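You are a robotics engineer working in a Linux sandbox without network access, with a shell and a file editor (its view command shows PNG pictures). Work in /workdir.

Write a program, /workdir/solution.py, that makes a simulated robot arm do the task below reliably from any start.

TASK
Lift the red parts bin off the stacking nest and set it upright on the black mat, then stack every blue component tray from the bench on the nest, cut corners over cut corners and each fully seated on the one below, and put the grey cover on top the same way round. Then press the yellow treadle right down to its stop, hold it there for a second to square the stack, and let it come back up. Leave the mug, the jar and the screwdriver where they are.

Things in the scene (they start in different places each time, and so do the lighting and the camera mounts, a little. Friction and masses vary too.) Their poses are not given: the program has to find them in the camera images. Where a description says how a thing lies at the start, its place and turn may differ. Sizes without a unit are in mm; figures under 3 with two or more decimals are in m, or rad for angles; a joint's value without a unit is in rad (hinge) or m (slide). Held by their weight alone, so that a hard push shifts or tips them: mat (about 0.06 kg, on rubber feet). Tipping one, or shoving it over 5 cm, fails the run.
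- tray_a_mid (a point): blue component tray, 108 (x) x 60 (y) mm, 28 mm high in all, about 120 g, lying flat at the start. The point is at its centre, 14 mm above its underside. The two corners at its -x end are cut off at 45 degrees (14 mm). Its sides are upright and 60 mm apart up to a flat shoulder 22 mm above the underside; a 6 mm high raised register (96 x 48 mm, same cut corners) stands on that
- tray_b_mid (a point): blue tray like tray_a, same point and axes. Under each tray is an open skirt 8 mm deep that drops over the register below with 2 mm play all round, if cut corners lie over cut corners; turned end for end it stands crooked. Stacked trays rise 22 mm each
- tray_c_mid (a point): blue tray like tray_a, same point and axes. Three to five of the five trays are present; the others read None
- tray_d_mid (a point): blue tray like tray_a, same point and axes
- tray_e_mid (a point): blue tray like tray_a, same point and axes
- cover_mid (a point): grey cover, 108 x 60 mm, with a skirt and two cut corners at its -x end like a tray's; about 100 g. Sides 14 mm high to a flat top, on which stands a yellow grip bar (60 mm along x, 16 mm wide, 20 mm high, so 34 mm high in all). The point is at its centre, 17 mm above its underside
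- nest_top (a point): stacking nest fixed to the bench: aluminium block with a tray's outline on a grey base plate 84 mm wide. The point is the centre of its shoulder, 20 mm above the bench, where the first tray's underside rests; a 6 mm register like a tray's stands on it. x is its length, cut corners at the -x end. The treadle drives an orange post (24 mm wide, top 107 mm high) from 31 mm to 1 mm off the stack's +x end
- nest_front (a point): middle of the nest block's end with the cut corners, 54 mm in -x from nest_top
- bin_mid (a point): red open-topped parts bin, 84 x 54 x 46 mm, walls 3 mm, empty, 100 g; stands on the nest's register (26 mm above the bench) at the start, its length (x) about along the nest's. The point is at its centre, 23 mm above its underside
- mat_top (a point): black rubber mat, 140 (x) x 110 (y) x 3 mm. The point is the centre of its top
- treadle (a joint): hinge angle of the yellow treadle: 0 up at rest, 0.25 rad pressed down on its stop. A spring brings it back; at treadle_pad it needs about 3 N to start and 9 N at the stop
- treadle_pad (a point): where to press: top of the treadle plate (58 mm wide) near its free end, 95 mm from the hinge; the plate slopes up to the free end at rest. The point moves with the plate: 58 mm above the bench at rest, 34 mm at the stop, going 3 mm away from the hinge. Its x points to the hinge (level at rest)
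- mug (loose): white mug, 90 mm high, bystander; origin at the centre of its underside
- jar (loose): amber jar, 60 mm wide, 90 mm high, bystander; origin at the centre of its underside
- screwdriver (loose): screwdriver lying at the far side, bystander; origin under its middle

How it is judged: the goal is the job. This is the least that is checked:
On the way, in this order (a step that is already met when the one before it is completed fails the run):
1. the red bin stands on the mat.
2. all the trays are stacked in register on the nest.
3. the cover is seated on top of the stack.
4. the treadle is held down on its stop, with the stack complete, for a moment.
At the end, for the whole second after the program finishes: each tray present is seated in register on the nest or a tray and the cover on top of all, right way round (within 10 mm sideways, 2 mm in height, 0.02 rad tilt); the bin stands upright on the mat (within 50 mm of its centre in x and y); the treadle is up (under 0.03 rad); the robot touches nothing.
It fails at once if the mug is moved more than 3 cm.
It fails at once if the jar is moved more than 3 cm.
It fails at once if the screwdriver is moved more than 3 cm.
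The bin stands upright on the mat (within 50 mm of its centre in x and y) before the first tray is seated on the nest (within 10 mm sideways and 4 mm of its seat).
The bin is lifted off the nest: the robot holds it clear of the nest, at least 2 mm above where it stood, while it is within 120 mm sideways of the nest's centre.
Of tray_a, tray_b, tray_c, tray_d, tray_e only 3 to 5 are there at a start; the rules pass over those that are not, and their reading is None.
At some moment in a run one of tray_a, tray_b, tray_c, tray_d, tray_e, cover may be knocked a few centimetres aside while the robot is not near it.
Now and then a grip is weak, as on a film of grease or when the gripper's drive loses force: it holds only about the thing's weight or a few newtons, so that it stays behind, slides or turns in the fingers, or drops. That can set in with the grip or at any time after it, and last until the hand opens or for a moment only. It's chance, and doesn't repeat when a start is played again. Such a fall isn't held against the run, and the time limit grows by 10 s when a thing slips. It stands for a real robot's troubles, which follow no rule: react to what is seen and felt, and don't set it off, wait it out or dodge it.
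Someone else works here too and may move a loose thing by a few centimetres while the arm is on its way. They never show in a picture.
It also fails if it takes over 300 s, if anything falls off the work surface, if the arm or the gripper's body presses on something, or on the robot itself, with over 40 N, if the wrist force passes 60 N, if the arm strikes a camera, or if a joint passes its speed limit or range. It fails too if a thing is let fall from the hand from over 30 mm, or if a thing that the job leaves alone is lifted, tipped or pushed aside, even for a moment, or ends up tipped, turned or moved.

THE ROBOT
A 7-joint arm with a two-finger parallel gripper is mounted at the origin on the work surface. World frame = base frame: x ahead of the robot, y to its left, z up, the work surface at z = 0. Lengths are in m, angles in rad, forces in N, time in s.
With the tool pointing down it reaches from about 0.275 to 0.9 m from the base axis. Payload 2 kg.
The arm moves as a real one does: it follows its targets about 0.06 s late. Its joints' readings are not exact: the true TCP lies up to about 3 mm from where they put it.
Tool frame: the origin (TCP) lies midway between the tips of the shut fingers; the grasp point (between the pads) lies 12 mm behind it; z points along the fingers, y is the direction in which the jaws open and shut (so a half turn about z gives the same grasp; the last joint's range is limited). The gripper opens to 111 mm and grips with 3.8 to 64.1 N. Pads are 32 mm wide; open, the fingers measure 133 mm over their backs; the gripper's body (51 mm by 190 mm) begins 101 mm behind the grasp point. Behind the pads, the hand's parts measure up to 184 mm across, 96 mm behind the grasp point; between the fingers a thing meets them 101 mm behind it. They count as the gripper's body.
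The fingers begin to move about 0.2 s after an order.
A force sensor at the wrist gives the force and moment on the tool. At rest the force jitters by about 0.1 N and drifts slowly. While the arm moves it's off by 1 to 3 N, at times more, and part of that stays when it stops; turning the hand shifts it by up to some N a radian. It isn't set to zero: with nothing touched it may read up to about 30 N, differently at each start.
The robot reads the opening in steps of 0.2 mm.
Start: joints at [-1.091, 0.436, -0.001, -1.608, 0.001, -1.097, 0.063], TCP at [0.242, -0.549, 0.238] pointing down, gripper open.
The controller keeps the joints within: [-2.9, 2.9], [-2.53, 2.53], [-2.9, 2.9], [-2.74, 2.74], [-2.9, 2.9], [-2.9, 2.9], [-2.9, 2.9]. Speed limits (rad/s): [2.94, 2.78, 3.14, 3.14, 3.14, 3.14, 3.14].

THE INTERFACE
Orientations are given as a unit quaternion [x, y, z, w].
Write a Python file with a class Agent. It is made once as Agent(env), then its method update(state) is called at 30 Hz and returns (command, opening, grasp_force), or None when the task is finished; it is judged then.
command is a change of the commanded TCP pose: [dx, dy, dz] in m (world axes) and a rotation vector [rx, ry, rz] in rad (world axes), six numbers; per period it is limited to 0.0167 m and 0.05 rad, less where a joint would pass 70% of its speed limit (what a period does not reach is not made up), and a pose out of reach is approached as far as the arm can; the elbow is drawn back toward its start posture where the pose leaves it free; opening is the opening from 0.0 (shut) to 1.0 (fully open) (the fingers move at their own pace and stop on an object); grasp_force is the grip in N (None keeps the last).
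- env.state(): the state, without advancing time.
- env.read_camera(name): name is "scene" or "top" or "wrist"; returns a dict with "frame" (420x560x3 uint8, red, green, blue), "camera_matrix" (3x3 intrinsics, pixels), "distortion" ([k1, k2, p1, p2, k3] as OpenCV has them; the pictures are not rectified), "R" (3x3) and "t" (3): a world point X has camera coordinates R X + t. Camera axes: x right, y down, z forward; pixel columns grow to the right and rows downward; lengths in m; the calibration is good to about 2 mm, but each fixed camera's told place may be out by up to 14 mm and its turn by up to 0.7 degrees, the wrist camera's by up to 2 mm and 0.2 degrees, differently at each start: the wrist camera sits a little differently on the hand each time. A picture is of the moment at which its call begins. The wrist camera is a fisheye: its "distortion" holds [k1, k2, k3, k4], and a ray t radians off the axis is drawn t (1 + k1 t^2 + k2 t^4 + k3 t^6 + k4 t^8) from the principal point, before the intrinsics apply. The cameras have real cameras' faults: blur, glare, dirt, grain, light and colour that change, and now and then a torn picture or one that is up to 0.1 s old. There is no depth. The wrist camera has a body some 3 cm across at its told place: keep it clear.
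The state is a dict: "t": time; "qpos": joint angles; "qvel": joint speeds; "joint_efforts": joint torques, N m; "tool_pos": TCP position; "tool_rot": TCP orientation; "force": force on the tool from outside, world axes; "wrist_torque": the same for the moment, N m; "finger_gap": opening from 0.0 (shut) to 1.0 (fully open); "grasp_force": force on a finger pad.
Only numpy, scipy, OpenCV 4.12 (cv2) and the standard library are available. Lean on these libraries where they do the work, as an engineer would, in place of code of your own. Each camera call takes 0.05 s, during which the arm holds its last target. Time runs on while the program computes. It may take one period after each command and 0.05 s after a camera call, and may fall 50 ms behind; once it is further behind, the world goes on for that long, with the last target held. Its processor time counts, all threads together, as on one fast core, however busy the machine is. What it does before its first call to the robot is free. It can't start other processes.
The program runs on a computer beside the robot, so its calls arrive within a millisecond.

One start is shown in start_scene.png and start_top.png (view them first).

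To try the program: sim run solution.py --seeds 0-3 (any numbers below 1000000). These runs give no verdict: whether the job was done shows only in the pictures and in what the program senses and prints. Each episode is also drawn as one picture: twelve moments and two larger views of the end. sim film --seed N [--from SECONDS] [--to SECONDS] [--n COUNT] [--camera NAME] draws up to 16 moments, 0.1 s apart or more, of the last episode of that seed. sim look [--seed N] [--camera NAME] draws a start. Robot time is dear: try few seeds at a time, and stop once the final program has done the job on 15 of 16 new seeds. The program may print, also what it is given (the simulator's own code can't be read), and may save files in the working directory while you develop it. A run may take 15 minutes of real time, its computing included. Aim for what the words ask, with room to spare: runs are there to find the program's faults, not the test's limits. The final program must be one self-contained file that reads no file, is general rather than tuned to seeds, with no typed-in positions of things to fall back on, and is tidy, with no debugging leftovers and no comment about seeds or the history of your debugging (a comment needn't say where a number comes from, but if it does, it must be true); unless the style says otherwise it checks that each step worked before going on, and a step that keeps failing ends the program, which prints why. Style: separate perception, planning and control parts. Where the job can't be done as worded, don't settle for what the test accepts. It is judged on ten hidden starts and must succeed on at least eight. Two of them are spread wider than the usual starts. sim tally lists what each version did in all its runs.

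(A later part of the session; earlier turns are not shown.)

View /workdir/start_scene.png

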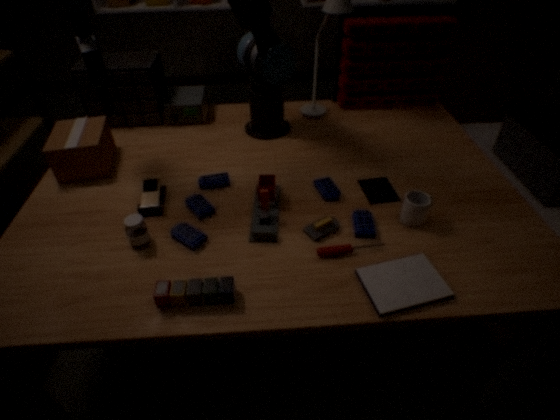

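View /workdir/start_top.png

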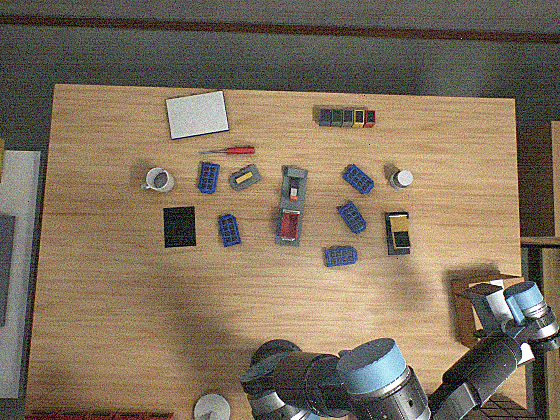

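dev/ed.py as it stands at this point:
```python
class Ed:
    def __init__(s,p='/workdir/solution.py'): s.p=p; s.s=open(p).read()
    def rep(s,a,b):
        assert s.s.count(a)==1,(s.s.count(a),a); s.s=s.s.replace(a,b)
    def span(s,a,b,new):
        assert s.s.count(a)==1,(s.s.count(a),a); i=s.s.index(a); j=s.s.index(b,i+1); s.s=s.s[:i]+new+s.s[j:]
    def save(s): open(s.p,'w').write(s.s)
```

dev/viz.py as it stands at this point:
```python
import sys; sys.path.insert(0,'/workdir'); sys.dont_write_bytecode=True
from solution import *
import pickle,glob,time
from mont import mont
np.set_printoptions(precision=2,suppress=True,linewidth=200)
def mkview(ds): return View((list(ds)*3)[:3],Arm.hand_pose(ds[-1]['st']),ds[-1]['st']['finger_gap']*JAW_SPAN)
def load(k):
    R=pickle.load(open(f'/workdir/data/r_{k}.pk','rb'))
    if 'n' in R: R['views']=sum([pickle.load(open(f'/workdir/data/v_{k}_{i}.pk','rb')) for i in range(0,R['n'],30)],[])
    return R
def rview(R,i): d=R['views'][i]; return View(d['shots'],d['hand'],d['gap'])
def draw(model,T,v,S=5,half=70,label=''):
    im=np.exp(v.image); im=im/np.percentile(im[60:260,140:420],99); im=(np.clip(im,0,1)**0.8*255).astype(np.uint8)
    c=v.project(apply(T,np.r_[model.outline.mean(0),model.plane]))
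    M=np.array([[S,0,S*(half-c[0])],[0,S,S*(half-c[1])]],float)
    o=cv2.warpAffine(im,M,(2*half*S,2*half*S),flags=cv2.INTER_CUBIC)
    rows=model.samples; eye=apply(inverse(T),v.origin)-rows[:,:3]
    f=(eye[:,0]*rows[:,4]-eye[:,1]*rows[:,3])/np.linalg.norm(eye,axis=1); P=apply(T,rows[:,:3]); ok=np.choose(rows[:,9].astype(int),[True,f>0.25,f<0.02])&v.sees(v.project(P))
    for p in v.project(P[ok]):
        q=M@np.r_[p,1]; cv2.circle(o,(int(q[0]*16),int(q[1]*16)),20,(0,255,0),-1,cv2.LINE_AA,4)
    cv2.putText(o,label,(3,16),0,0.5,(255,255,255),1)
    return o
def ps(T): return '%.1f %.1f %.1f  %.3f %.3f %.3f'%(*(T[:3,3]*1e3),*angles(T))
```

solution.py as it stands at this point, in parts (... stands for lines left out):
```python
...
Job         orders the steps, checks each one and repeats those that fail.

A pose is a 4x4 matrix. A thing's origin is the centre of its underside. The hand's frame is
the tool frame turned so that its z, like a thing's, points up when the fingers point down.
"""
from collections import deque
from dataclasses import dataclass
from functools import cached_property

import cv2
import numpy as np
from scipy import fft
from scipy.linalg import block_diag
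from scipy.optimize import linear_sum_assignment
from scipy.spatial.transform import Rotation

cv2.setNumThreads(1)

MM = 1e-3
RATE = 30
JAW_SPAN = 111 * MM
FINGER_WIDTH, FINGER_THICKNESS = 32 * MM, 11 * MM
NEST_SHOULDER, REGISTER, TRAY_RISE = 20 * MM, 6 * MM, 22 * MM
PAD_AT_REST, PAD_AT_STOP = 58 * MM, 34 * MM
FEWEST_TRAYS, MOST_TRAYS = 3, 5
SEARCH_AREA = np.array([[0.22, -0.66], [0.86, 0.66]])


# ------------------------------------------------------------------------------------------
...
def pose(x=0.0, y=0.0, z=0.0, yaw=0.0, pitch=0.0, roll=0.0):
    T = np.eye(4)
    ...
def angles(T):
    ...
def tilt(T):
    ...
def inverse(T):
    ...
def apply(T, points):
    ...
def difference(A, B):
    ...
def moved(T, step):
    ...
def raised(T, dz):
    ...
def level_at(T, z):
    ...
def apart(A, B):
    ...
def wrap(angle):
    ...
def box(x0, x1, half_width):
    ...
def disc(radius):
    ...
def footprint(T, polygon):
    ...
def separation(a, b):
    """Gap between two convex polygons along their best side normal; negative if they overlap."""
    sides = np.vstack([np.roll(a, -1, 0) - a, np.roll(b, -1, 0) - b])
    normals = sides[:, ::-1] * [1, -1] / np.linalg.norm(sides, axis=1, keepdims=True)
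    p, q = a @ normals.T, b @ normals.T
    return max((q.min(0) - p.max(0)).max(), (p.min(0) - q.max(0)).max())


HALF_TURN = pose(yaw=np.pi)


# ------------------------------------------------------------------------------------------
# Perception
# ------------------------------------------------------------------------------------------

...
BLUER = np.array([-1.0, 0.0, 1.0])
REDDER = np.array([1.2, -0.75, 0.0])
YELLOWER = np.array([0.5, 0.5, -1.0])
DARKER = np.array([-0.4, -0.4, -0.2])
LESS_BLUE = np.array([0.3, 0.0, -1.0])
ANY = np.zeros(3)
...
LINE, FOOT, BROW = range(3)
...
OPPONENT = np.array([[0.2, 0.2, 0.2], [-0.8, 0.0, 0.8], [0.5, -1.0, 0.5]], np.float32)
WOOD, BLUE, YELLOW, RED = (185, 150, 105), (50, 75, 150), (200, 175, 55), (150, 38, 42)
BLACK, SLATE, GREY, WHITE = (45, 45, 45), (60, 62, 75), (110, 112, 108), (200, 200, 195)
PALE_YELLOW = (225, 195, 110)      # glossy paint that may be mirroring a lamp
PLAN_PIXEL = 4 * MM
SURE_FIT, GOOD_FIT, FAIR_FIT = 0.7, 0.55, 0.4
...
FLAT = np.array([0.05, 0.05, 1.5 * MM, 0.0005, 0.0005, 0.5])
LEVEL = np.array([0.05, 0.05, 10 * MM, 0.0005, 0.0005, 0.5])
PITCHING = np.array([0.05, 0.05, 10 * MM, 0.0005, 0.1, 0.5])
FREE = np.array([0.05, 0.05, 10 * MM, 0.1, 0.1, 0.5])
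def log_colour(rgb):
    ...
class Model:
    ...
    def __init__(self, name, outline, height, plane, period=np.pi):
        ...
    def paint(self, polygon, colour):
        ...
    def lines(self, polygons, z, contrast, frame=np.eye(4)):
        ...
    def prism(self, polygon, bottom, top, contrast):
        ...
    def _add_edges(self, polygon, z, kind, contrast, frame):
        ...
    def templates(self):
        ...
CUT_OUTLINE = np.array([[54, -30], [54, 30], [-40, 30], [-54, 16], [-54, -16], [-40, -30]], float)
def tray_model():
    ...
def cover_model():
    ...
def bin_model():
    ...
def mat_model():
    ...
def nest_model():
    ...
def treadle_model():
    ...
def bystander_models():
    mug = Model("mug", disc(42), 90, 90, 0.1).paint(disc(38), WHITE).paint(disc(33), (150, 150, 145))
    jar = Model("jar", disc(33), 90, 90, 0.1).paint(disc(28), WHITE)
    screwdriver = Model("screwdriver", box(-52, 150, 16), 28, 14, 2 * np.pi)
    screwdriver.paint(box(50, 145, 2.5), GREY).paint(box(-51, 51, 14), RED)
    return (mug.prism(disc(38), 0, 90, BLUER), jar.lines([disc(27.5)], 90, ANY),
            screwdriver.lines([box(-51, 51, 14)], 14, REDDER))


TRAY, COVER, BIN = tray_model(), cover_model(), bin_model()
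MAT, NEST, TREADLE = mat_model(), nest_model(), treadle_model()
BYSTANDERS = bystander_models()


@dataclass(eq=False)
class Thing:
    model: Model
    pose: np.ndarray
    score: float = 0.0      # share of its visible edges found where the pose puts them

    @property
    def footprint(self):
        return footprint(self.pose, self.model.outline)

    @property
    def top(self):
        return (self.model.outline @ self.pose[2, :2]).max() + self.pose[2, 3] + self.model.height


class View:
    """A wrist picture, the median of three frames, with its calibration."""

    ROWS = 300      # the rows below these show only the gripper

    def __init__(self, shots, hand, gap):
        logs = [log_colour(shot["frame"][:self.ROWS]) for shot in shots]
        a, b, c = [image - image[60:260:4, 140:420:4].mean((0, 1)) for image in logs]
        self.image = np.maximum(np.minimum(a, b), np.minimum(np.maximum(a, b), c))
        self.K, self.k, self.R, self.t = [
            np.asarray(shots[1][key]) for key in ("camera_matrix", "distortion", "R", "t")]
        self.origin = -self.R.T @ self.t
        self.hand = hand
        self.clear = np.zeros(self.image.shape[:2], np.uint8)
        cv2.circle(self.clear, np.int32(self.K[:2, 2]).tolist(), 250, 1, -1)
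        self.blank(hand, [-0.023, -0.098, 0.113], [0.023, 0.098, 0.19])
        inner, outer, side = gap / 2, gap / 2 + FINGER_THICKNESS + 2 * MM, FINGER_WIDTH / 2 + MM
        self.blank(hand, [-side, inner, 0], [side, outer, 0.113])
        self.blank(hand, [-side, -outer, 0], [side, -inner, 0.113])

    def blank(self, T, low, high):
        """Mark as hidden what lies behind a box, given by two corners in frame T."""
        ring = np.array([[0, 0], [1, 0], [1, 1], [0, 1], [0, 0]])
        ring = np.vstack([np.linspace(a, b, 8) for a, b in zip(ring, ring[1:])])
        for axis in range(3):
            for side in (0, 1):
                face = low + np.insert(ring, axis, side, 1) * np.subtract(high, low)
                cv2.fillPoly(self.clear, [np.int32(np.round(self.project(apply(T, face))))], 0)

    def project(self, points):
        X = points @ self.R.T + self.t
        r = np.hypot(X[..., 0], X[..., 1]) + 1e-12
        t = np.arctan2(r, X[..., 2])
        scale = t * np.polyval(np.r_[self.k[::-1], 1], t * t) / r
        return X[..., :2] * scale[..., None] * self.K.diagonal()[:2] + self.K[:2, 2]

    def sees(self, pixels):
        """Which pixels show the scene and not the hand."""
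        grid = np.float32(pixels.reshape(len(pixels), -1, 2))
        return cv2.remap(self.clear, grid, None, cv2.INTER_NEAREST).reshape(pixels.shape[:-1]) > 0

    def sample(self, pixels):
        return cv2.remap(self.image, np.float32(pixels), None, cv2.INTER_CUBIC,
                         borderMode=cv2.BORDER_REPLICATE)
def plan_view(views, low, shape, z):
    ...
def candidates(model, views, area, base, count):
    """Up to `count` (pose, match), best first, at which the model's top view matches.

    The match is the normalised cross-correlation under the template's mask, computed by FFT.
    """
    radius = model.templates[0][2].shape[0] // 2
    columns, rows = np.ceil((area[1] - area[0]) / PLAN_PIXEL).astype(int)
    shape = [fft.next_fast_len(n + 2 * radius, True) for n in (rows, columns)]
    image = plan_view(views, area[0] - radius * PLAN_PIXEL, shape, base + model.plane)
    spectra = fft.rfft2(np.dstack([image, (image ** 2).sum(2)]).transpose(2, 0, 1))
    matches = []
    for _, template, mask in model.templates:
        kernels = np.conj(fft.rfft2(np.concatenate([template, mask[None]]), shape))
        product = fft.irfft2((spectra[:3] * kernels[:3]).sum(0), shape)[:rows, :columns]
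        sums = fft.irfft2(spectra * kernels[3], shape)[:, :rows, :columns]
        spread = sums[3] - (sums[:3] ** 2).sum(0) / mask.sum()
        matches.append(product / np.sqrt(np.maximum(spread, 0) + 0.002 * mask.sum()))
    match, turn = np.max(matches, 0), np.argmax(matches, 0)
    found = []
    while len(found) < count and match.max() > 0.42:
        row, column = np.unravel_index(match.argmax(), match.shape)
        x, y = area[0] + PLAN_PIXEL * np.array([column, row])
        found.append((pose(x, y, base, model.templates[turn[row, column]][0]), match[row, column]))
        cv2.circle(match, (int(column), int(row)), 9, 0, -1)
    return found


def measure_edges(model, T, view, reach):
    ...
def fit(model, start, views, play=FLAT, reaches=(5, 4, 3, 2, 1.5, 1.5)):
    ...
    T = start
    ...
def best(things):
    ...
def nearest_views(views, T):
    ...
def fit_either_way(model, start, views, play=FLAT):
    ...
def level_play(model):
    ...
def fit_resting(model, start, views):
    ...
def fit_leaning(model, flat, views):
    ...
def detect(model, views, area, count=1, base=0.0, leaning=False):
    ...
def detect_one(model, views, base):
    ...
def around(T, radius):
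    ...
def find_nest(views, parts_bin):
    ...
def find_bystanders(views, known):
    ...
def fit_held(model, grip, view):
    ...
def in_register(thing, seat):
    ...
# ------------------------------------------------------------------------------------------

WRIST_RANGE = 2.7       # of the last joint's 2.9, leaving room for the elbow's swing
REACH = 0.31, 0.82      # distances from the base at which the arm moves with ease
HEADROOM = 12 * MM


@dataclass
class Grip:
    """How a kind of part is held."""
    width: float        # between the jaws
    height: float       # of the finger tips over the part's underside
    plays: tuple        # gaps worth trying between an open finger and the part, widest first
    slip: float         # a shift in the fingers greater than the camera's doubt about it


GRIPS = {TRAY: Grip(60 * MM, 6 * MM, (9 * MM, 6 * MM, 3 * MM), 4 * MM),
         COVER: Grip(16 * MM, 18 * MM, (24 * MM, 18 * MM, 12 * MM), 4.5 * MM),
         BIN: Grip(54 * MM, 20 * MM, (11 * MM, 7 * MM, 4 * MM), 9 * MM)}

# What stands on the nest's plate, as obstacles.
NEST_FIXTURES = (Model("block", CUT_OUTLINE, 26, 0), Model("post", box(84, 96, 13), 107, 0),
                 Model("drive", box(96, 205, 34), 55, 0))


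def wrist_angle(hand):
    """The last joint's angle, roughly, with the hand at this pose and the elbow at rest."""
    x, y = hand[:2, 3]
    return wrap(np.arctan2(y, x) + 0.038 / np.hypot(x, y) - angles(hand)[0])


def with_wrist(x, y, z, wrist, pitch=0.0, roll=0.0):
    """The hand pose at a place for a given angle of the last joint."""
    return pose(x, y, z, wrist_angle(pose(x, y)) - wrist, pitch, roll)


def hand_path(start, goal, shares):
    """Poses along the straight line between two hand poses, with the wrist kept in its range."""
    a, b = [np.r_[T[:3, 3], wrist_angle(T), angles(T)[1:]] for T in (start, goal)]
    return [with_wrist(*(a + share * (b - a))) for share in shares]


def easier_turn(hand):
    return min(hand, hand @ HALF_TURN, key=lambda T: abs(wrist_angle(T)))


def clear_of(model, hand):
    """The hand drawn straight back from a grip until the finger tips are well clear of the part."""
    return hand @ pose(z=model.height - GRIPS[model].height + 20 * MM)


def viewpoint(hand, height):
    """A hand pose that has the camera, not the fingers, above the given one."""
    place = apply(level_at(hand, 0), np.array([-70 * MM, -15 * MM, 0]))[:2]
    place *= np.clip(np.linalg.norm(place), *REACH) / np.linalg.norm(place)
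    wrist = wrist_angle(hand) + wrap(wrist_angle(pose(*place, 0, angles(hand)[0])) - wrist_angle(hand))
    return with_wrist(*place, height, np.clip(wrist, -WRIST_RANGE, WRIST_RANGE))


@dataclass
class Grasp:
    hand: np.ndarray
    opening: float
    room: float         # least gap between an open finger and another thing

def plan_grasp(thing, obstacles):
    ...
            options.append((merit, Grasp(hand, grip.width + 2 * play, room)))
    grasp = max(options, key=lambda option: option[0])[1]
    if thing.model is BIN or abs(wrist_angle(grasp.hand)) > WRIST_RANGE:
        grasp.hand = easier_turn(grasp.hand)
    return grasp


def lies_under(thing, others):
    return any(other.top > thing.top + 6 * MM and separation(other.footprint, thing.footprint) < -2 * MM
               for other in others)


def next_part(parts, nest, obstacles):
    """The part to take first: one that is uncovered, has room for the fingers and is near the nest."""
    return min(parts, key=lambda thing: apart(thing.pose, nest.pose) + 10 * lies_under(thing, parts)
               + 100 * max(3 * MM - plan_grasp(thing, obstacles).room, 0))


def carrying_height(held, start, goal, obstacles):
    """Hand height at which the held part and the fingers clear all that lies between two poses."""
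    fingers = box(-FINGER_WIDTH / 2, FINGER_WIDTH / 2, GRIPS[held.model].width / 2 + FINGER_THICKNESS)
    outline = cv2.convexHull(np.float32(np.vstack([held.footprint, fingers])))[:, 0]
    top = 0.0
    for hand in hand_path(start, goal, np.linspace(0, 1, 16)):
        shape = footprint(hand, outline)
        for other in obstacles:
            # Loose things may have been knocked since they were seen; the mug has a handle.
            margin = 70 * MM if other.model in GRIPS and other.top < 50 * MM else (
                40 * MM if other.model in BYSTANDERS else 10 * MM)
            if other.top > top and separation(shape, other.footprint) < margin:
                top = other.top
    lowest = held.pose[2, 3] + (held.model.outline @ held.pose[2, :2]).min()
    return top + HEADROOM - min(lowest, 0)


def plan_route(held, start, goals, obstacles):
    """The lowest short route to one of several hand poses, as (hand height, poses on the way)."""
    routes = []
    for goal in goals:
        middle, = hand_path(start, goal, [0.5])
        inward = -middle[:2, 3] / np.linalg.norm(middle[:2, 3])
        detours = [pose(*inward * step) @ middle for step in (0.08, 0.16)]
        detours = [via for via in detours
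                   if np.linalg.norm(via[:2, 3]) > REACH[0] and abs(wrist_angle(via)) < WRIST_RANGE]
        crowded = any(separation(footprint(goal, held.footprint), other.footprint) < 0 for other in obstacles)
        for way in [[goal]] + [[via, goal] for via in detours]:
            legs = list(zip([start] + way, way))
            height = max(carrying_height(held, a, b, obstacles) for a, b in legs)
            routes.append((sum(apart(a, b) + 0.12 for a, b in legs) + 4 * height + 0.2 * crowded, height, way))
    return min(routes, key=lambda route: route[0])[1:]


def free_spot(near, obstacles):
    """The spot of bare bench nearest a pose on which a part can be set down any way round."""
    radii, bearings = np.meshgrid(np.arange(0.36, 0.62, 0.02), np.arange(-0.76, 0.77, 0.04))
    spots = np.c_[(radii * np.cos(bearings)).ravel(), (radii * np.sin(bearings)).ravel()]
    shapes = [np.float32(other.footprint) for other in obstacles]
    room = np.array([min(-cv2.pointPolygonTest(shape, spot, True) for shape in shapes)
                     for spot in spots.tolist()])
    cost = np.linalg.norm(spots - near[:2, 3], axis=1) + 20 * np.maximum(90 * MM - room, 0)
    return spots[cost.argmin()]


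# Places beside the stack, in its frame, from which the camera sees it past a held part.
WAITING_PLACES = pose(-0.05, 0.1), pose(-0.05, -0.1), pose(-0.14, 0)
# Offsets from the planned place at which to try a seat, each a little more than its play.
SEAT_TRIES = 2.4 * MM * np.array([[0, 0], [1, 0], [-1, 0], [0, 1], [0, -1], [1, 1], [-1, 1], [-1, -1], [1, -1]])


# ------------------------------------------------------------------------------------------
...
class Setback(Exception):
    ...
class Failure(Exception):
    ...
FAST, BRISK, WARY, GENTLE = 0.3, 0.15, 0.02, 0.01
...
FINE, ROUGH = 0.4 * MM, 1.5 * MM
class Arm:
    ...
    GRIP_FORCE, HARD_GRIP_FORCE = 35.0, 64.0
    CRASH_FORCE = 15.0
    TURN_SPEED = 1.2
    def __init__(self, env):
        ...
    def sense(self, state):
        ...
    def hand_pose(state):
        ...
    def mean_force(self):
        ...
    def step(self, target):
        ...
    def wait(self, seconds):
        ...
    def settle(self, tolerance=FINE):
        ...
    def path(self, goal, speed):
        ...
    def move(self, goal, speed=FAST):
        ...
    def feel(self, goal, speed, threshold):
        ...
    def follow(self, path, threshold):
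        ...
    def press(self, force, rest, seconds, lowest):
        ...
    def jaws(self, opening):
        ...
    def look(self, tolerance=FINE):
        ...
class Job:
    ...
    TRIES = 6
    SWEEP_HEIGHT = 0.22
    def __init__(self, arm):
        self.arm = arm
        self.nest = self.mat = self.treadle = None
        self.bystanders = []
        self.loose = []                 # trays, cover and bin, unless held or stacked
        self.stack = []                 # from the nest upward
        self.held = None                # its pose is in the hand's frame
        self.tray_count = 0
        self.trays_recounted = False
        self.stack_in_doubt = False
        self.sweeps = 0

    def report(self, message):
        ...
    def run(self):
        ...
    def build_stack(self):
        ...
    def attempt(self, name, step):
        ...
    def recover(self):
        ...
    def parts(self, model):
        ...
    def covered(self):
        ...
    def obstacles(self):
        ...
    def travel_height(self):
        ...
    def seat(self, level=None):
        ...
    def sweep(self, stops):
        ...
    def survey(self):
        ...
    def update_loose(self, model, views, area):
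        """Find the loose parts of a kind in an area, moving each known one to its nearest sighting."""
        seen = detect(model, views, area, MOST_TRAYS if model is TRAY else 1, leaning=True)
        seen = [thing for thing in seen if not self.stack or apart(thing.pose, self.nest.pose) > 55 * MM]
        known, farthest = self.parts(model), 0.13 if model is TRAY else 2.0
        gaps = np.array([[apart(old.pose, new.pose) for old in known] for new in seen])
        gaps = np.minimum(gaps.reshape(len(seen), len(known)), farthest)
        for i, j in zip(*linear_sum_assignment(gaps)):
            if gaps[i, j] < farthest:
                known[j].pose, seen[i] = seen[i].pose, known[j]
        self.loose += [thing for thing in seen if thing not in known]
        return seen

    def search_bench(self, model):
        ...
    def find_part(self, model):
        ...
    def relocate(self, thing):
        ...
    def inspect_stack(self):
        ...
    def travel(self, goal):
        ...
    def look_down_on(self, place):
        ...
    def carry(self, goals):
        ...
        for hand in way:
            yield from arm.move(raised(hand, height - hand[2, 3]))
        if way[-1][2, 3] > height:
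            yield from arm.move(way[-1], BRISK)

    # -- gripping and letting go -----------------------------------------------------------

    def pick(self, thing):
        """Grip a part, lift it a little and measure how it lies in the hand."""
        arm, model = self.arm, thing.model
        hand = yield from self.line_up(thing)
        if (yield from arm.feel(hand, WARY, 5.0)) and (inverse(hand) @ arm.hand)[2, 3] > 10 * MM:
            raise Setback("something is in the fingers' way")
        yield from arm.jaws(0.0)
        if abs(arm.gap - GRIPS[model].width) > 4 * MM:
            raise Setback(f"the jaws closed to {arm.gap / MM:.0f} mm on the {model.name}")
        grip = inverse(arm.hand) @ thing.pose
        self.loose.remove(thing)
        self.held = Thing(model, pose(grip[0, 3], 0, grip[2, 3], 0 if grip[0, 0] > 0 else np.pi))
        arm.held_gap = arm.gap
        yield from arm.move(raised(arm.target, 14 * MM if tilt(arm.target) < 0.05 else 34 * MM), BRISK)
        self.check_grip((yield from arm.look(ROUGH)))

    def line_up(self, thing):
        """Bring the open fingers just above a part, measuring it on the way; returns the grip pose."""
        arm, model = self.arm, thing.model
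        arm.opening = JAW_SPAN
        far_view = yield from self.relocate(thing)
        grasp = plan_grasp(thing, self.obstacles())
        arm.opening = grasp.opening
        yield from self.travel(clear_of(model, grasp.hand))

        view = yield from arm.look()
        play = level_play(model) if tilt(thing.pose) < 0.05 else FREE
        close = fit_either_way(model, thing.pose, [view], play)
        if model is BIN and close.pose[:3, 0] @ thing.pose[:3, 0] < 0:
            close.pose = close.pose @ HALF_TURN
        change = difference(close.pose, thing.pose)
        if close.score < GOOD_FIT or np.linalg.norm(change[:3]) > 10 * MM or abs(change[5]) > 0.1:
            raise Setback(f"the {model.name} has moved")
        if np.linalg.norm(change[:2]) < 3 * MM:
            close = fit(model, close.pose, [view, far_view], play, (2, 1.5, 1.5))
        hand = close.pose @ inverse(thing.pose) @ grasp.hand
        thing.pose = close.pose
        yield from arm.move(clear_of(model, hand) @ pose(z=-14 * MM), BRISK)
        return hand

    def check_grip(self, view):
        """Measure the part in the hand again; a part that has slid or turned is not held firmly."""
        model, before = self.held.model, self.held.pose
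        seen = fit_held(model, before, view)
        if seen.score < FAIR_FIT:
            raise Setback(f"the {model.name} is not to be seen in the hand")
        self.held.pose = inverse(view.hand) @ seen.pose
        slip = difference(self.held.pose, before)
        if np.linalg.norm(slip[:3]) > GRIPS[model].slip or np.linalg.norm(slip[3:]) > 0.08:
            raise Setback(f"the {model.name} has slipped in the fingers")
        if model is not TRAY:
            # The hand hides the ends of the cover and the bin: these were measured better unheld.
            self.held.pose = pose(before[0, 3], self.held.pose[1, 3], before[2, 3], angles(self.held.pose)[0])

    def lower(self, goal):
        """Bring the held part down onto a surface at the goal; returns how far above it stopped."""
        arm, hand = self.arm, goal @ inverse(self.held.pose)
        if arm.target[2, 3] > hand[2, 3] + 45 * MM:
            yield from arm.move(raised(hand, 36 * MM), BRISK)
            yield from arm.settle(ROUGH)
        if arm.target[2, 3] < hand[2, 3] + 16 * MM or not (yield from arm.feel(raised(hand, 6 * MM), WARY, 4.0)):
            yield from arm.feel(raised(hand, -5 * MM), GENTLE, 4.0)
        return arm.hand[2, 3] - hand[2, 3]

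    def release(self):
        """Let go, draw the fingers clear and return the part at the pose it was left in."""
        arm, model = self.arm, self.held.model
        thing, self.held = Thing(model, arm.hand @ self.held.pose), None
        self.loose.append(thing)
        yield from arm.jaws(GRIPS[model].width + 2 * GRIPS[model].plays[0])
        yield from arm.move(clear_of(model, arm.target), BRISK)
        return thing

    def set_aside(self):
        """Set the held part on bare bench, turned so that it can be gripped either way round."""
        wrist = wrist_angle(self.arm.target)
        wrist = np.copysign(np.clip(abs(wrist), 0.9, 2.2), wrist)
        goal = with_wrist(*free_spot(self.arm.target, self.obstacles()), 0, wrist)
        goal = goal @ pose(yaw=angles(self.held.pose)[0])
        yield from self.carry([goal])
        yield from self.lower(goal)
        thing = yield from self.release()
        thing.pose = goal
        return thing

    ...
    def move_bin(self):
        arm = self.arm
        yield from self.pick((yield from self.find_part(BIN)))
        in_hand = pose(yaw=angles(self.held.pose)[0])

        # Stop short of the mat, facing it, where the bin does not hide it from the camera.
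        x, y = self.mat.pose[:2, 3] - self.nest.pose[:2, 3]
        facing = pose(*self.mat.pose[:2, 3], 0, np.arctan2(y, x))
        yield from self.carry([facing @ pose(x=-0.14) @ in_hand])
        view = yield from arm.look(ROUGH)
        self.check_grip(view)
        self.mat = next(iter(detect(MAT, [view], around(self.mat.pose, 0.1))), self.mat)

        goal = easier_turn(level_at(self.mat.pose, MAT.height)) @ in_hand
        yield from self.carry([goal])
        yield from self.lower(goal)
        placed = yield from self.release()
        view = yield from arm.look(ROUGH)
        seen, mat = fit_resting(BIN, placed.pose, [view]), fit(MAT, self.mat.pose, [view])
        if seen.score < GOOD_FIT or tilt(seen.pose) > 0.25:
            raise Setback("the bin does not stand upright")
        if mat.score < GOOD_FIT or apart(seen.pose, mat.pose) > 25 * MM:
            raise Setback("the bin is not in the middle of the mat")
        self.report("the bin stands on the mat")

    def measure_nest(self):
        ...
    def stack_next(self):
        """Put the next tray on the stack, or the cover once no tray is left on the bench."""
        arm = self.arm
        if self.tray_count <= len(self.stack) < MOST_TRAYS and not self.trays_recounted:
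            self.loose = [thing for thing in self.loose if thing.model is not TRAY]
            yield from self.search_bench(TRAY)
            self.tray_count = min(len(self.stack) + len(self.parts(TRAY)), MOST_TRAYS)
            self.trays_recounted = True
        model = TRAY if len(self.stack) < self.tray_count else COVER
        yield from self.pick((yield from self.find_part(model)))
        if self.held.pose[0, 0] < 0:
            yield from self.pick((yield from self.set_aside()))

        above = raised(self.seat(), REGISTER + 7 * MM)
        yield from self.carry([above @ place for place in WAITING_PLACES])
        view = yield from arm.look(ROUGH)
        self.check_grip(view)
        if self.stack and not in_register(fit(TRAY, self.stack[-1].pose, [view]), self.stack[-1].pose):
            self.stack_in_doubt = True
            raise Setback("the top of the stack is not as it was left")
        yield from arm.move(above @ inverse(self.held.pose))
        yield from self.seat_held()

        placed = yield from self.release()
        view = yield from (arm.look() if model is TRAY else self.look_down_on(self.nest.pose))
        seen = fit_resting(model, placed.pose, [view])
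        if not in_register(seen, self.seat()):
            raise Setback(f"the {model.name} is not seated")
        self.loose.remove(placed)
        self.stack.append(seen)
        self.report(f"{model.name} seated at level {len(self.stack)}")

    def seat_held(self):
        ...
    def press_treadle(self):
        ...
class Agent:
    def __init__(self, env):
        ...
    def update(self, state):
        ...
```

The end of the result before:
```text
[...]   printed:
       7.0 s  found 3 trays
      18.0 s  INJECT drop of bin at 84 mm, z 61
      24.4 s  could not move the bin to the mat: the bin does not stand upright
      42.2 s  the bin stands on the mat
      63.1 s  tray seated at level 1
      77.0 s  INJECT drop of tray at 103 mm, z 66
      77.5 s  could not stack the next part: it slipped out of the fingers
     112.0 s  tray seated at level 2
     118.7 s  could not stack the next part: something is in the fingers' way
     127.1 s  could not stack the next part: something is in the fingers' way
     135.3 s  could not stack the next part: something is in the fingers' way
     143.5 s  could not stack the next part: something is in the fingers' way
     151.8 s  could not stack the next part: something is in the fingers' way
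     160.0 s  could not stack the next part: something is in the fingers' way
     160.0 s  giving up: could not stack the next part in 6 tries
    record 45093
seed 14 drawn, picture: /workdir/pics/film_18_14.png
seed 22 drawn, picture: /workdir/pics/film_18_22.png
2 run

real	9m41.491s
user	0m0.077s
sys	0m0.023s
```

```bash
cd /workdir; cut -c1-110 data/r_45093.txt; sed -n '/96.1/,/124.5/p' data/r_66869.txt | cut -c1-110; sim film --seed 22 --from 17.5 --to 42 --n 8; sim film --seed 22 --from 76.5 --to 118 --n 16
```

View /workdir/pics/film_18_22.png

```text
   7.0 v3   detect bin 584.9 42.5 24.1  0.009 -0.000 -0.000 s0.84
   7.0 v3   detect mat 583.8 -269.1 -0.1  3.052 0.000 -0.000 s0.90
   7.0 v3   detect treadle 479.1 422.5 -0.4  0.102 -0.000 -0.000 s0.81
   7.0 v3   detect cover 405.2 238.1 -1.1  -1.772 0.000 0.000 s0.77
   7.0 v3   detect tray 648.2 183.0 0.9  -1.839 0.000 0.000 s0.91
   7.0 v3   detect tray 584.5 -101.3 -0.2  -0.474 -0.000 0.000 s0.88
   7.0 v3   detect tray 425.6 -142.6 -0.4  -3.108 0.000 0.000 s0.87
   7.0 v3   find_nest nest 584.7 41.2 -2.0  0.066 -0.000 -0.000 s0.49
   7.0 v3   find_bystanders mug 672.0 380.0 0.0  0.000 -0.000 0.000 s1.40
   7.0 v3   find_bystanders jar 656.0 -404.0 0.0  0.000 -0.000 0.000 s1.53
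   7.0 v3   find_bystanders screwdriver 740.0 180.0 0.0  1.571 -0.000 0.000 s1.74
   7.0 v3 found 3 trays   [nest 584.7 41.2 -2.0  0.066 -0.000 -0.000 s0.49]
  10.4 v4   fit_resting bin 582.0 41.9 27.1  0.001 0.000 -0.000 s0.96
  16.9 v6   held bin 0.4 -0.3 -20.3  -0.003 0.000 0.000 s0.97
  16.9 v6   route h 61 n 1
  18.0 v6 INJECT drop of bin at 84 mm, z 61   [nest 584.7 41.2 -2.0  0.066 -0.000 -0.000 s0.49]
  19.0 v7   held bin 0.4 -0.2 -24.6  -0.054 0.000 0.000 s0.55
  19.0 v7   detect mat 584.3 -266.5 -0.9  3.052 0.000 -0.000 s0.98
  19.0 v7   route h 60 n 1
  22.8 v7   lower -> 16.52
  24.4 v8   fit_resting bin 573.3 -265.7 14.4  -0.044 0.000 0.000 s0.53
  24.4 v8 could not move the bin to the mat: the bin does not stand upright   [nest 584.7 41.2 -2.0  0.066 -0.
  26.5 v9   fit_resting bin 583.3 -266.5 16.8  -0.041 -0.000 -0.000 s0.49
  26.5 v9   detect bin 568.3 -265.9 12.9  -0.040 -0.000 0.000 s0.75
  26.5 v9   fit_resting bin 568.1 -265.9 8.9  -0.040 -0.000 0.000 s0.93
  32.6 v11   held bin 0.4 0.0 -19.0  -0.004 -0.000 -0.000 s0.99
  32.6 v11   route h 60 n 1
  35.8 v12   held bin 0.4 -0.1 -20.4  -0.006 0.000 0.000 s0.99
  35.8 v12   detect mat 584.3 -266.6 -0.8  3.052 0.000 -0.000 s0.98
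  35.8 v12   route h 60 n 1
  40.6 v12   lower -> 2.09
  42.2 v13   fit_resting bin 584.7 -266.8 6.0  -0.085 -0.000 0.000 s0.97
  42.2 v13 the bin stands on the mat   [nest 584.7 41.2 -2.0  0.066 -0.000 -0.000 s0.49]
  50.0 v16   detect tray 582.7 -100.1 0.4  -0.475 -0.000 -0.000 s0.97
  50.0 v16   detect tray 425.8 -141.4 -0.1  -3.107 0.000 0.000 s0.97
  55.9 v18   held tray -0.4 -0.6 -6.5  0.001 -0.000 0.000 s0.96
  55.9 v18   route h 46 n 1
  58.1 v19   held tray -0.4 -0.5 -6.3  0.002 -0.000 -0.000 s0.98
  61.4 v19   lower -> -0.09
  63.1 v20   fit_resting tray 579.5 40.3 20.1  0.068 -0.000 -0.000 s0.93
  63.1 v20   register 0.1 -0.4 -1.1  0.001 -0.000 -0.000 s0.93 -> True
  63.1 v20 tray seated at level 1   [nest 579.4 40.7 1.2  0.068 0.000 -0.000 s0.85]
  67.0 v21   detect tray 647.4 183.4 0.6  -1.839 -0.000 0.000 s0.97
  67.0 v21   detect tray 580.7 39.6 15.2  0.067 0.000 0.000 s0.91
  73.2 v23   held tray -0.9 -0.7 -6.4  0.003 -0.000 -0.000 s0.96
  73.2 v23   route h 67 n 1
  76.6 v24   held tray -1.0 -0.5 -6.2  0.004 -0.000 -0.000 s0.98
  76.6 v24   register 1.2 0.7 1.2  -0.003 -0.000 0.000 s0.94 -> True
  77.0 v24 INJECT drop of tray at 103 mm, z 66   [nest 579.4 40.7 1.2  0.068 0.000 -0.000 s0.85]
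  77.5 v24 could not stack the next part: it slipped out of the fingers   [nest 579.4 40.7 1.2  0.068 0.000 -0
  80.5 v25   detect tray 579.7 38.7 22.1  0.068 -0.000 0.000 s0.87
  80.5 v25   fit_resting tray 579.7 38.7 20.8  0.068 -0.000 0.000 s0.84
  80.5 v25   detect tray 579.8 38.8 29.2  0.066 0.000 0.000 s0.75
  80.5 v25   fit_resting tray 579.7 38.7 20.9  0.068 -0.000 0.000 s0.85
  80.5 v25   register 0.1 -1.7 0.8  -0.000 0.000 0.000 s0.85 -> True
  82.3 v26   detect tray 425.9 -141.8 0.6  -3.110 -0.000 0.000 s0.95
  88.3 v28   held tray 0.3 -0.4 -5.8  -3.139 0.000 0.000 s0.96
  88.3 v28   route h 18 n 1
  91.2 v28   lower -> 0.60
  97.0 v29   detect tray 419.2 -136.3 0.1  -2.473 -0.000 0.000 s0.96
 103.1 v31   held tray -0.9 -0.6 -6.8  0.003 -0.000 0.000 s0.94
 103.1 v31   route h 67 n 1
 107.1 v32   held tray -1.0 -0.5 -6.7  0.003 -0.000 0.000 s0.98
 107.1 v32   register -0.7 -1.3 0.8  -0.000 -0.000 0.000 s0.84 -> True
 110.3 v32   lower -> 0.82
 112.0 v33   fit_resting tray 579.6 40.4 42.4  0.066 -0.000 -0.000 s0.82
 112.0 v33   register 0.2 -0.3 -0.2  -0.002 -0.000 -0.000 s0.82 -> True
 112.0 v33 tray seated at level 2   [nest 579.4 40.7 1.2  0.068 0.000 -0.000 s0.85]
 113.8 v34   detect tray 552.8 96.1 11.5  0.092 -0.015 -0.350 s0.81
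 118.7 v35 could not stack the next part: something is in the fingers' way   [nest 579.4 40.7 1.2  0.068 0.000
 122.2 v36   detect tray 553.1 96.0 12.0  0.091 -0.019 -0.361 s0.98
 122.2 v36   detect cover 403.9 238.1 -0.0  -1.776 -0.000 0.000 s0.89
 127.1 v37 could not stack the next part: something is in the fingers' way   [nest 579.4 40.7 1.2  0.068 0.000
 130.5 v38   detect tray 553.1 96.2 12.2  0.091 -0.016 -0.354 s0.92
 130.5 v38   detect cover 403.8 238.1 -0.0  -1.776 -0.000 0.000 s0.88
 135.3 v39 could not stack the next part: something is in the fingers' way   [nest 579.4 40.7 1.2  0.068 0.000
 138.8 v40   detect tray 553.1 96.1 12.1  0.091 -0.015 -0.355 s0.97
 138.8 v40   detect cover 403.9 238.0 0.0  -1.776 -0.000 0.000 s0.89
 143.5 v41 could not stack the next part: something is in the fingers' way   [nest 579.4 40.7 1.2  0.068 0.000
 147.0 v42   detect tray 553.1 96.3 12.2  0.091 -0.016 -0.352 s0.90
 147.0 v42   detect cover 403.9 238.1 -0.1  -1.775 -0.000 0.000 s0.88
 151.8 v43 could not stack the next part: something is in the fingers' way   [nest 579.4 40.7 1.2  0.068 0.000
 155.2 v44   detect tray 553.1 96.3 12.3  0.091 -0.017 -0.351 s0.90
 155.2 v44   detect cover 403.9 238.1 0.1  -1.775 -0.000 0.000 s0.89
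 160.0 v45 could not stack the next part: something is in the fingers' way   [nest 579.4 40.7 1.2  0.068 0.000
 160.0 v45 giving up: could not stack the next part in 6 tries   [nest 579.4 40.7 1.2  0.068 0.000 -0.000 s0.8
  96.1 v30   fit_resting tray 549.3 24.3 65.2  0.124 -0.000 0.000 s0.94
  96.1 v30   register -0.7 -0.1 -0.1  -0.001 -0.000 0.000 s0.94 -> True
  96.1 v30 tray seated at level 3   [nest 550.0 24.5 1.0  0.130 -0.000 -0.000 s0.88]
  99.4 v31   detect tray 390.0 264.4 0.7  2.210 -0.000 0.000 s0.98
  99.4 v31   detect cover 453.2 142.6 -0.3  0.591 -0.000 -0.000 s0.74
 105.8 v33   held tray 0.6 -0.7 -19.8  0.003 -0.000 0.000 s0.95
 105.8 v33 could not stack the next part: the tray has slipped in the fingers   [nest 550.0 24.5 1.0  0.130 -0
 106.3 v33   route h 65 n 1
 106.5 v33 could not stack the next part: it slipped out of the fingers   [nest 550.0 24.5 1.0  0.130 -0.000 -
 108.8 v34   detect tray 385.0 260.9 0.8  2.202 -0.000 0.000 s0.97
 108.8 v34   detect cover 452.3 142.8 -0.0  0.593 -0.000 -0.000 s0.78
 114.8 v36   held tray 0.1 -0.5 -5.4  0.003 -0.000 0.000 s0.94
 114.8 v36   route h 67 n 1
 119.2 v37   held tray -0.0 -0.6 -5.4  -0.001 -0.000 -0.000 s0.95
 119.2 v37   register 0.4 0.6 1.0  0.000 -0.000 -0.000 s0.95 -> True
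 122.5 v37   lower -> 0.23
 124.5 v38   fit_resting tray 550.2 24.4 87.3  0.124 -0.000 0.000 s0.92
picture: /workdir/pics/part_0_22.png
picture: /workdir/pics/part_1_22.png
```

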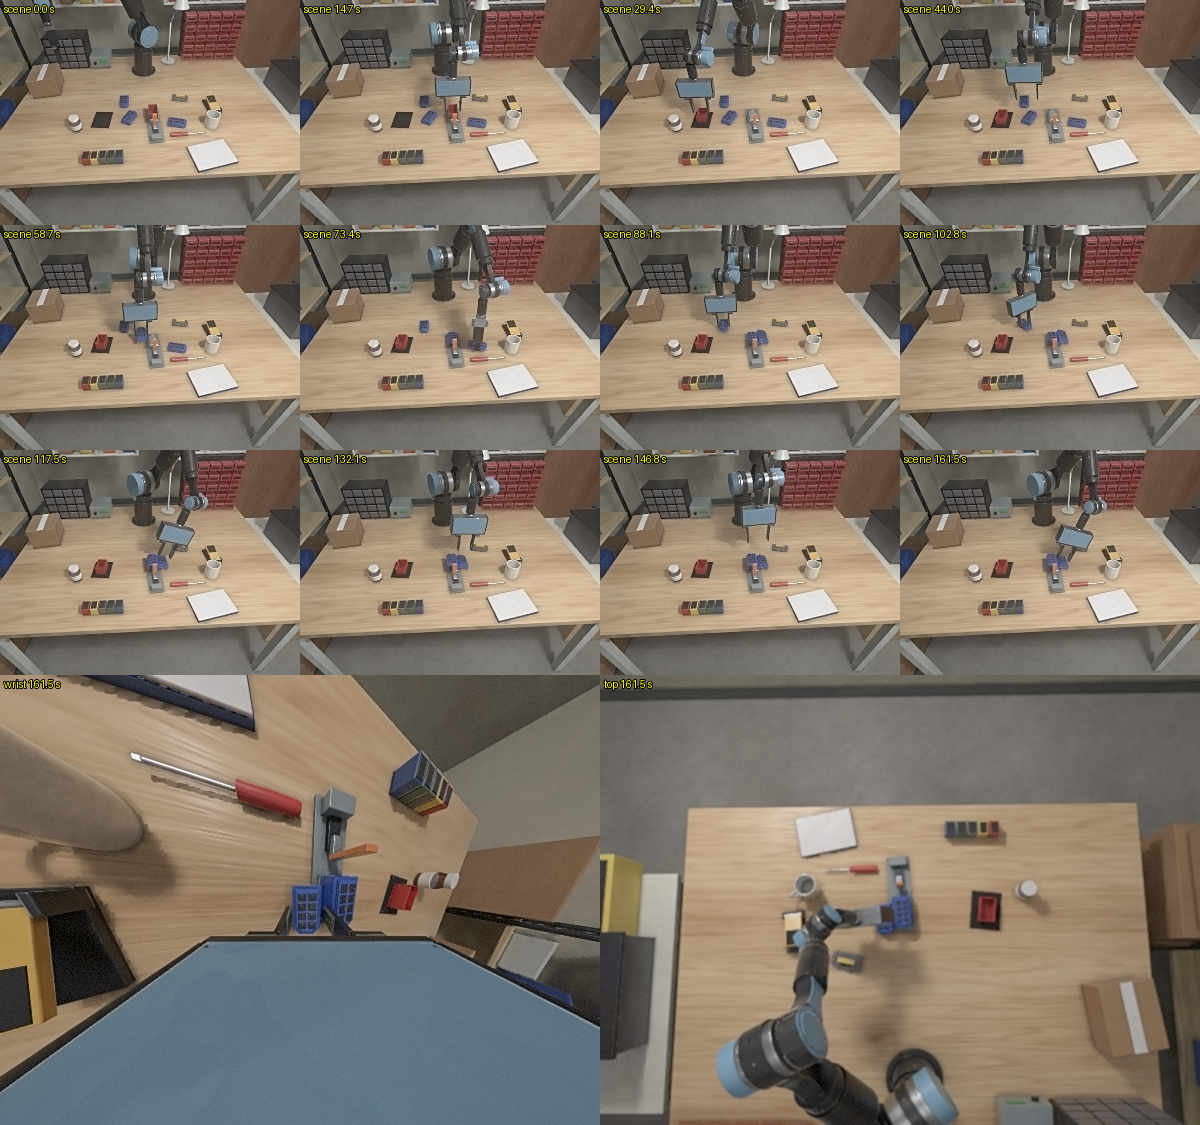

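```bash
cd /workdir/dev; python3 - <<'E'
from ed import Ed
e=Ed()
e.rep("FINGER_WIDTH, FINGER_THICKNESS = 32 * MM, 11 * MM\n","FINGER_WIDTH, FINGER_THICKNESS, FINGER_LENGTH = 32 * MM, 11 * MM, 108 * MM\n")
e.rep("HALF_TURN = pose(yaw=np.pi)","HALF_TURN, QUARTER_TURN = pose(yaw=np.pi), pose(yaw=np.pi / 2)")
e.rep('''    score: float = 0.0      # share of its visible edges found where the pose puts them
''','''    score: float = 0.0      # share of its visible edges found where the pose puts them
    misses: int = 0         # grips on it that have failed
''')
e.span("@dataclass\nclass Grip:","# What stands on the nest",'''@dataclass
class Grip:
    """How a kind of part is held."""
    width: float        # between the jaws when held by the sides
    length: float       # between the jaws when held by the ends
    height: float       # of the finger tips over the part's underside
    plays: tuple        # gaps worth trying between an open finger and the part, widest first
    slip: float         # a shift in the fingers greater than the camera's doubt about it


GRIPS = {TRAY: Grip(60 * MM, 108 * MM, 6 * MM, (9 * MM, 6 * MM, 3 * MM), 4 * MM),
         COVER: Grip(16 * MM, 60 * MM, 18 * MM, (24 * MM, 18 * MM, 12 * MM), 4.5 * MM),
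         BIN: Grip(54 * MM, 84 * MM, 20 * MM, (11 * MM, 7 * MM, 4 * MM), 9 * MM)}
FINGER = box(-FINGER_WIDTH / 2, FINGER_WIDTH / 2, FINGER_THICKNESS / 2)
GRIPPER_BODY = box(-26, 26, 95) * MM

''')
e.span("@dataclass\nclass Grasp:","def lies_under",'''@dataclass
class Grasp:
    hand: np.ndarray
    opening: float
    by_ends: bool
    room: float         # least gap between the open hand and another thing


def hand_room(hand, opening, obstacles):
    """Least gap between the open hand and the things tall enough to meet it."""
    fingers = [FINGER + [0, side * (opening + FINGER_THICKNESS) / 2] for side in (-1, 1)]
    gaps = [1.0]
    for shape, height in ((fingers[0], 0), (fingers[1], 0), (GRIPPER_BODY, FINGER_LENGTH)):
        corners = apply(hand, np.insert(shape, 2, height, 1))
        gaps += [separation(corners[:, :2], other.footprint)
                 for other in obstacles if other.top > corners[:, 2].min() - 2 * MM]
    return min(gaps)


def best_grasp(thing, obstacles, by_ends):
    """Of the grips by the sides or by the ends, the deepest, most central one that has room."""
    grip = GRIPS[thing.model]
    near = [other for other in obstacles if other is not thing and apart(other.pose, thing.pose) < 0.3]
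    centre, across = (thing.pose @ QUARTER_TURN, grip.length) if by_ends else (thing.pose, grip.width)
    shifts = [0] if by_ends else [0, -10 * MM, 10 * MM, -20 * MM, 20 * MM]
    options = []
    for shift, lift, play in product(shifts, (0, 6 * MM), grip.plays):
        opening = min(across + 2 * play, JAW_SPAN)
        hand = centre @ pose(x=shift, z=grip.height + lift)
        lowest = hand[2, 3] - np.abs(hand[2, :2]) @ [FINGER_WIDTH / 2, opening / 2 + FINGER_THICKNESS]
        hand = hand @ pose(z=max(3 * MM - lowest, 0))
        room = hand_room(hand, opening, near)
        merit = min(room, 4 * MM) + 0.3 * play - 0.15 * abs(shift) - 0.5 * lift
        options.append((merit, Grasp(hand, opening, by_ends, room)))
    return max(options, key=lambda option: option[0])[1]


def plan_grasp(thing, obstacles):
    """A grip by the sides or, failing that, by the ends; after a miss the other is tried.

    The hand faces the same way as the thing where the wrist allows, as it must at the nest.
    """
    sides, ends = best_grasp(thing, obstacles, False), best_grasp(thing, obstacles, True)
    cramped = sides.room < min(MM, ends.room)
    grasp, other = (ends, sides) if cramped else (sides, ends)
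    if thing.misses % 2 and other.room > 0:
        grasp = other
    if thing.model is BIN or grasp.by_ends or abs(wrist_angle(grasp.hand)) > WRIST_RANGE:
        grasp.hand = easier_turn(grasp.hand)
    return grasp


''')
e.rep("from functools import cached_property\n","from functools import cached_property\nfrom itertools import product\n")
e.rep("product = fft.irfft2","overlap = fft.irfft2"); e.rep("matches.append(product /","matches.append(overlap /")
e.span("def next_part","def plan_route",'''def next_part(parts, nest, obstacles):
    """The part to take first: one that is uncovered, has room for the hand and is near the nest."""
    def cost(thing):
        grasp = plan_grasp(thing, obstacles)
        return (apart(thing.pose, nest.pose) + 10 * lies_under(thing, parts)
                + 0.05 * grasp.by_ends + 100 * max(2 * MM - grasp.room, 0))

    return min(parts, key=cost)


def keep_off(thing):
    """How wide a berth a carried part gives a thing."""
    if thing.model in BYSTANDERS:
        return 40 * MM      # covers the mug's handle
    if thing.model in GRIPS and thing.top < 40 * MM:
        return 70 * MM      # it may have been knocked since it was seen
    return 10 * MM


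def carrying_height(held, start, goal, obstacles):
    """Hand height at which the held part and the hand clear all that lies between two poses."""
    fingers = box(-FINGER_WIDTH / 2, FINGER_WIDTH / 2, np.abs(held.footprint[:, 1]).max() + FINGER_THICKNESS)
    outline = cv2.convexHull(np.float32(np.vstack([held.footprint, fingers])))[:, 0]
    top = 0.0
    for hand in hand_path(start, goal, np.linspace(0, 1, 16)):
        shape = footprint(hand, outline)
        for other in obstacles:
            if other.top > top and separation(shape, other.footprint) < keep_off(other):
                top = other.top
    lowest = held.pose[2, 3] + (held.model.outline @ held.pose[2, :2]).min()
    return max(top - min(lowest, 0), max(other.top for other in obstacles) - FINGER_LENGTH) + HEADROOM


''')
e.span("def free_spot","# Places beside",'''def free_spot(hand, nest, obstacles):
    """The nearest spot of bare bench on which a part can be gripped any way round."""
    radii, bearings = np.meshgrid(np.arange(0.36, 0.62, 0.02), np.arange(-0.76, 0.77, 0.04))
    spots = np.c_[(radii * np.cos(bearings)).ravel(), (radii * np.sin(bearings)).ravel()]
    shapes = [other.footprint for other in obstacles] + [footprint(nest.pose, disc(80 * MM))]
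    room = np.array([min(-cv2.pointPolygonTest(np.float32(shape), spot, True) for shape in shapes)
                     for spot in spots.tolist()])
    cost = np.linalg.norm(spots - hand[:2, 3], axis=1) + 20 * np.maximum(90 * MM - room, 0)
    return spots[cost.argmin()]


def plan_set_down(held, hand, nest, obstacles):
    """A pose on bare bench for the held part from which it can be gripped facing the hand's way."""
    x, y = free_spot(hand, nest, obstacles)
    goals = [with_wrist(x, y, 0, wrist) for wrist in np.linspace(-2.3, 2.3, 24)]
    wrists = np.array([wrist_angle(goal @ inverse(held.pose)) for goal in goals])
    return goals[np.argmin(np.abs(wrists - wrist_angle(hand)) + 10 * (np.abs(wrists) > 2.3))]


''')
e.span("    def pick(self","    def check_grip",'''    def pick(self, thing):
        """Take a part by its sides, setting it aside first if it cannot be had that way round."""
        yield from self.grip(thing)
        facing = self.held.pose[0, 0]
        if (abs(facing) if thing.model is BIN else facing) < 0.5:
            yield from self.grip((yield from self.set_aside()))
            if self.held.pose[0, 0] < 0.5 and thing.model is not BIN:
                raise Setback(f"the {thing.model.name} cannot be gripped the right way round")

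    def grip(self, thing):
        """Grip a part, lift it a little and measure how it lies in the hand."""
        arm, model = self.arm, thing.model
        grasp = yield from self.line_up(thing)
        thing.misses += 1
        if (yield from arm.feel(grasp.hand, WARY, 5.0)):
            # Fingers that land on a tray's shoulders can still take it by the ends of its register.
            if (inverse(grasp.hand) @ arm.hand)[2, 3] > (19 * MM if grasp.by_ends else 10 * MM):
                raise Setback("something is in the fingers' way")
            yield from arm.move(arm.target @ pose(z=0.7 * MM), WARY)
        yield from arm.jaws(0.0)
        excess = arm.gap - (GRIPS[model].length if grasp.by_ends else GRIPS[model].width)
        if not (-16 * MM if grasp.by_ends else -4 * MM) < excess < 4 * MM:
            raise Setback(f"the jaws closed to {arm.gap / MM:.0f} mm on the {model.name}")
        grip = inverse(arm.hand) @ thing.pose
        self.loose.remove(thing)
        self.held = Thing(model, pose(grip[0, 3], 0, grip[2, 3], np.round(angles(grip)[0] / np.pi * 2) * np.pi / 2))
        arm.held_gap = arm.gap
        yield from arm.move(arm.target @ pose(z=14 * MM if tilt(arm.target) < 0.05 else 34 * MM), BRISK)
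        if not grasp.by_ends:
            self.check_grip((yield from arm.look(ROUGH)))

    def line_up(self, thing):
        """Bring the open fingers just above a part, measuring it on the way; returns the grasp."""
        arm, model = self.arm, thing.model
        arm.opening = JAW_SPAN
        far_view = yield from self.relocate(thing)
        grasp = plan_grasp(thing, self.obstacles())
        arm.opening = grasp.opening
        yield from self.travel(clear_of(model, grasp.hand))

        view = yield from arm.look()
        play = level_play(model) if tilt(thing.pose) < 0.05 else FREE
        close = fit_either_way(model, thing.pose, [view], play)
        if model is BIN and close.pose[:3, 0] @ thing.pose[:3, 0] < 0:
            close.pose = close.pose @ HALF_TURN
        change = difference(close.pose, thing.pose)
        if close.score < GOOD_FIT or np.linalg.norm(change[:3]) > 10 * MM or abs(change[5]) > 0.1:
            raise Setback(f"the {model.name} has moved")
        if np.linalg.norm(change[:2]) < 3 * MM:
            close = fit(model, close.pose, [view, far_view], play, (2, 1.5, 1.5))
        grasp.hand = close.pose @ inverse(thing.pose) @ grasp.hand @ pose(y=-self.jaw_offset)
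        thing.pose = close.pose
        yield from arm.move(clear_of(model, grasp.hand) @ pose(z=-14 * MM), BRISK)
        return grasp

''')
e.rep('''        if model is not TRAY:
            # The hand hides''','''        if model is TRAY:
            self.jaw_offset = self.held.pose[1, 3]
        else:
            # The hand hides''')
e.rep("        self.sweeps = 0\n","        self.jaw_offset = 0.0           # where the camera sees the middle between the jaws\n        self.sweeps = 0\n")
e.rep("yield from arm.jaws(GRIPS[model].width + 2 * GRIPS[model].plays[0])","yield from arm.jaws(arm.gap + 2 * GRIPS[model].plays[0])")
e.span("        wrist = wrist_angle(self.arm.target)\n","        yield from self.carry([goal])","        goal = plan_set_down(self.held, self.arm.target, self.nest, self.obstacles())\n")
e.rep('"""Set the held part on bare bench, turned so that it can be gripped either way round."""','"""Set the held part on bare bench, where it can be gripped afresh."""')
e.rep('''        if self.held.pose[0, 0] < 0:
            yield from self.pick((yield from self.set_aside()))

        above = raised(self.seat(), REGISTER + 7 * MM)''','''
        above = raised(self.seat(), REGISTER + HEADROOM)''')
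e.rep("seen, mat = fit_resting(BIN, placed.pose, [view]), fit(MAT, self.mat.pose, [view])","placed.pose = level_at(placed.pose, MAT.height)\n        seen, mat = fit_resting(BIN, placed.pose, [view]), fit(MAT, self.mat.pose, [view])")
e.rep("apart(thing.pose, self.nest.pose) > 55 * MM]","apart(thing.pose, self.nest.pose) > 25 * MM]")
e.rep("TRIES = 6","TRIES = 8")
e.rep('''        if arm.target[2, 3] < hand[2, 3] + 16 * MM or not (yield from arm.feel(raised(hand, 6 * MM), WARY, 4.0)):
            yield from arm.feel(raised(hand, -5 * MM), GENTLE, 4.0)
''','''        far = arm.target[2, 3] > hand[2, 3] + 12 * MM
        if not (far and (yield from arm.feel(raised(hand, 7 * MM), WARY, 4.0))):
            yield from arm.feel(raised(hand, -5 * MM), GENTLE, 4.0)
''')
e.save()
E
cat > t13.py <<'E'
from viz import *
N=Thing(NEST,pose(.5794,.0407,0,.068))
def obs(n): return [N]+[Thing(m,N.pose) for m in NEST_FIXTURES]+[Thing(TRAY,raised(N.pose,.02+.022*i)) for i in range(n)]
def show(t,n):
    t0=time.time(); g=plan_grasp(t,obs(n)); print(t.model.name,n,'ends',g.by_ends,'room %.1f open %.0f'%(g.room*1e3,g.opening*1e3),ps(inverse(t.pose)@g.hand),'%.2fs'%(time.time()-t0)); return g
g=show(Thing(TRAY,pose(.5531,.096,.012,.091,-.019,-.361)),2)
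h=Thing(TRAY,inverse(g.hand)@pose(.5531,.096,.012,.091,-.019,-.361)); G=plan_set_down(h,g.hand,N,obs(2)); print(ps(G),wrist_angle(G),wrist_angle(G@inverse(h.pose)),wrist_angle(g.hand))
for yaw in (0,.4,.8,1.2,1.57):
    for n in (4,5): show(Thing(COVER,N.pose@pose(0,.112,0,yaw)),n)
for n in (3,4): show(Thing(TRAY,N.pose@pose(0,.105,0,0)),n)
show(Thing(TRAY,N.pose@pose(0,.078,0,0)),1); show(Thing(TRAY,raised(N.pose,.064)),2); show(Thing(BIN,raised(N.pose,.026)),0)
E
python3 t13.py
```

```text
tray 2 ends True room 7.9 open 111 -0.0 -0.0 6.0  1.571 0.000 -0.000 0.09s
486.7 183.2 0.0  0.333 -0.000 0.000 0.10000000000000009 -1.4707963267948965 -1.4113074304151179
cover 4 ends False room 39.0 open 64 0.0 -0.0 18.0  -0.000 -0.000 0.000 0.12s
cover 5 ends True room 56.0 open 108 0.0 -0.0 18.0  1.571 -0.000 0.000 0.13s
cover 4 ends False room 36.2 open 64 0.0 -0.0 18.0  -0.000 -0.000 0.000 0.11s
cover 5 ends True room 34.0 open 108 0.0 -0.0 18.0  -1.571 -0.000 0.000 0.12s
cover 4 ends False room 40.6 open 64 0.0 0.0 18.0  0.000 -0.000 0.000 0.09s
cover 5 ends False room 5.2 open 64 10.0 -0.0 18.0  0.000 -0.000 0.000 0.12s
cover 4 ends False room 51.5 open 64 0.0 0.0 18.0  -0.000 -0.000 0.000 0.09s
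cover 5 ends False room 30.9 open 64 0.0 0.0 18.0  -0.000 -0.000 0.000 0.11s
cover 4 ends False room 62.0 open 64 -0.0 0.0 18.0  -0.000 -0.000 0.000 0.09s
cover 5 ends False room 56.0 open 64 -0.0 0.0 18.0  -0.000 -0.000 0.000 0.11s
tray 3 ends False room 13.0 open 78 0.0 0.0 6.0  -0.000 -0.000 0.000 0.10s
tray 4 ends False room 25.0 open 78 0.0 0.0 12.0  -0.000 -0.000 0.000 0.11s
tray 1 ends False room 4.0 open 66 0.0 0.0 12.0  -0.000 -0.000 0.000 0.07s
tray 2 ends False room 9.0 open 78 0.0 -0.0 6.0  -0.000 -0.000 0.000 0.04s
bin 0 ends False room 68.0 open 76 0.0 -0.0 20.0  -0.000 -0.000 0.000 0.05s
```

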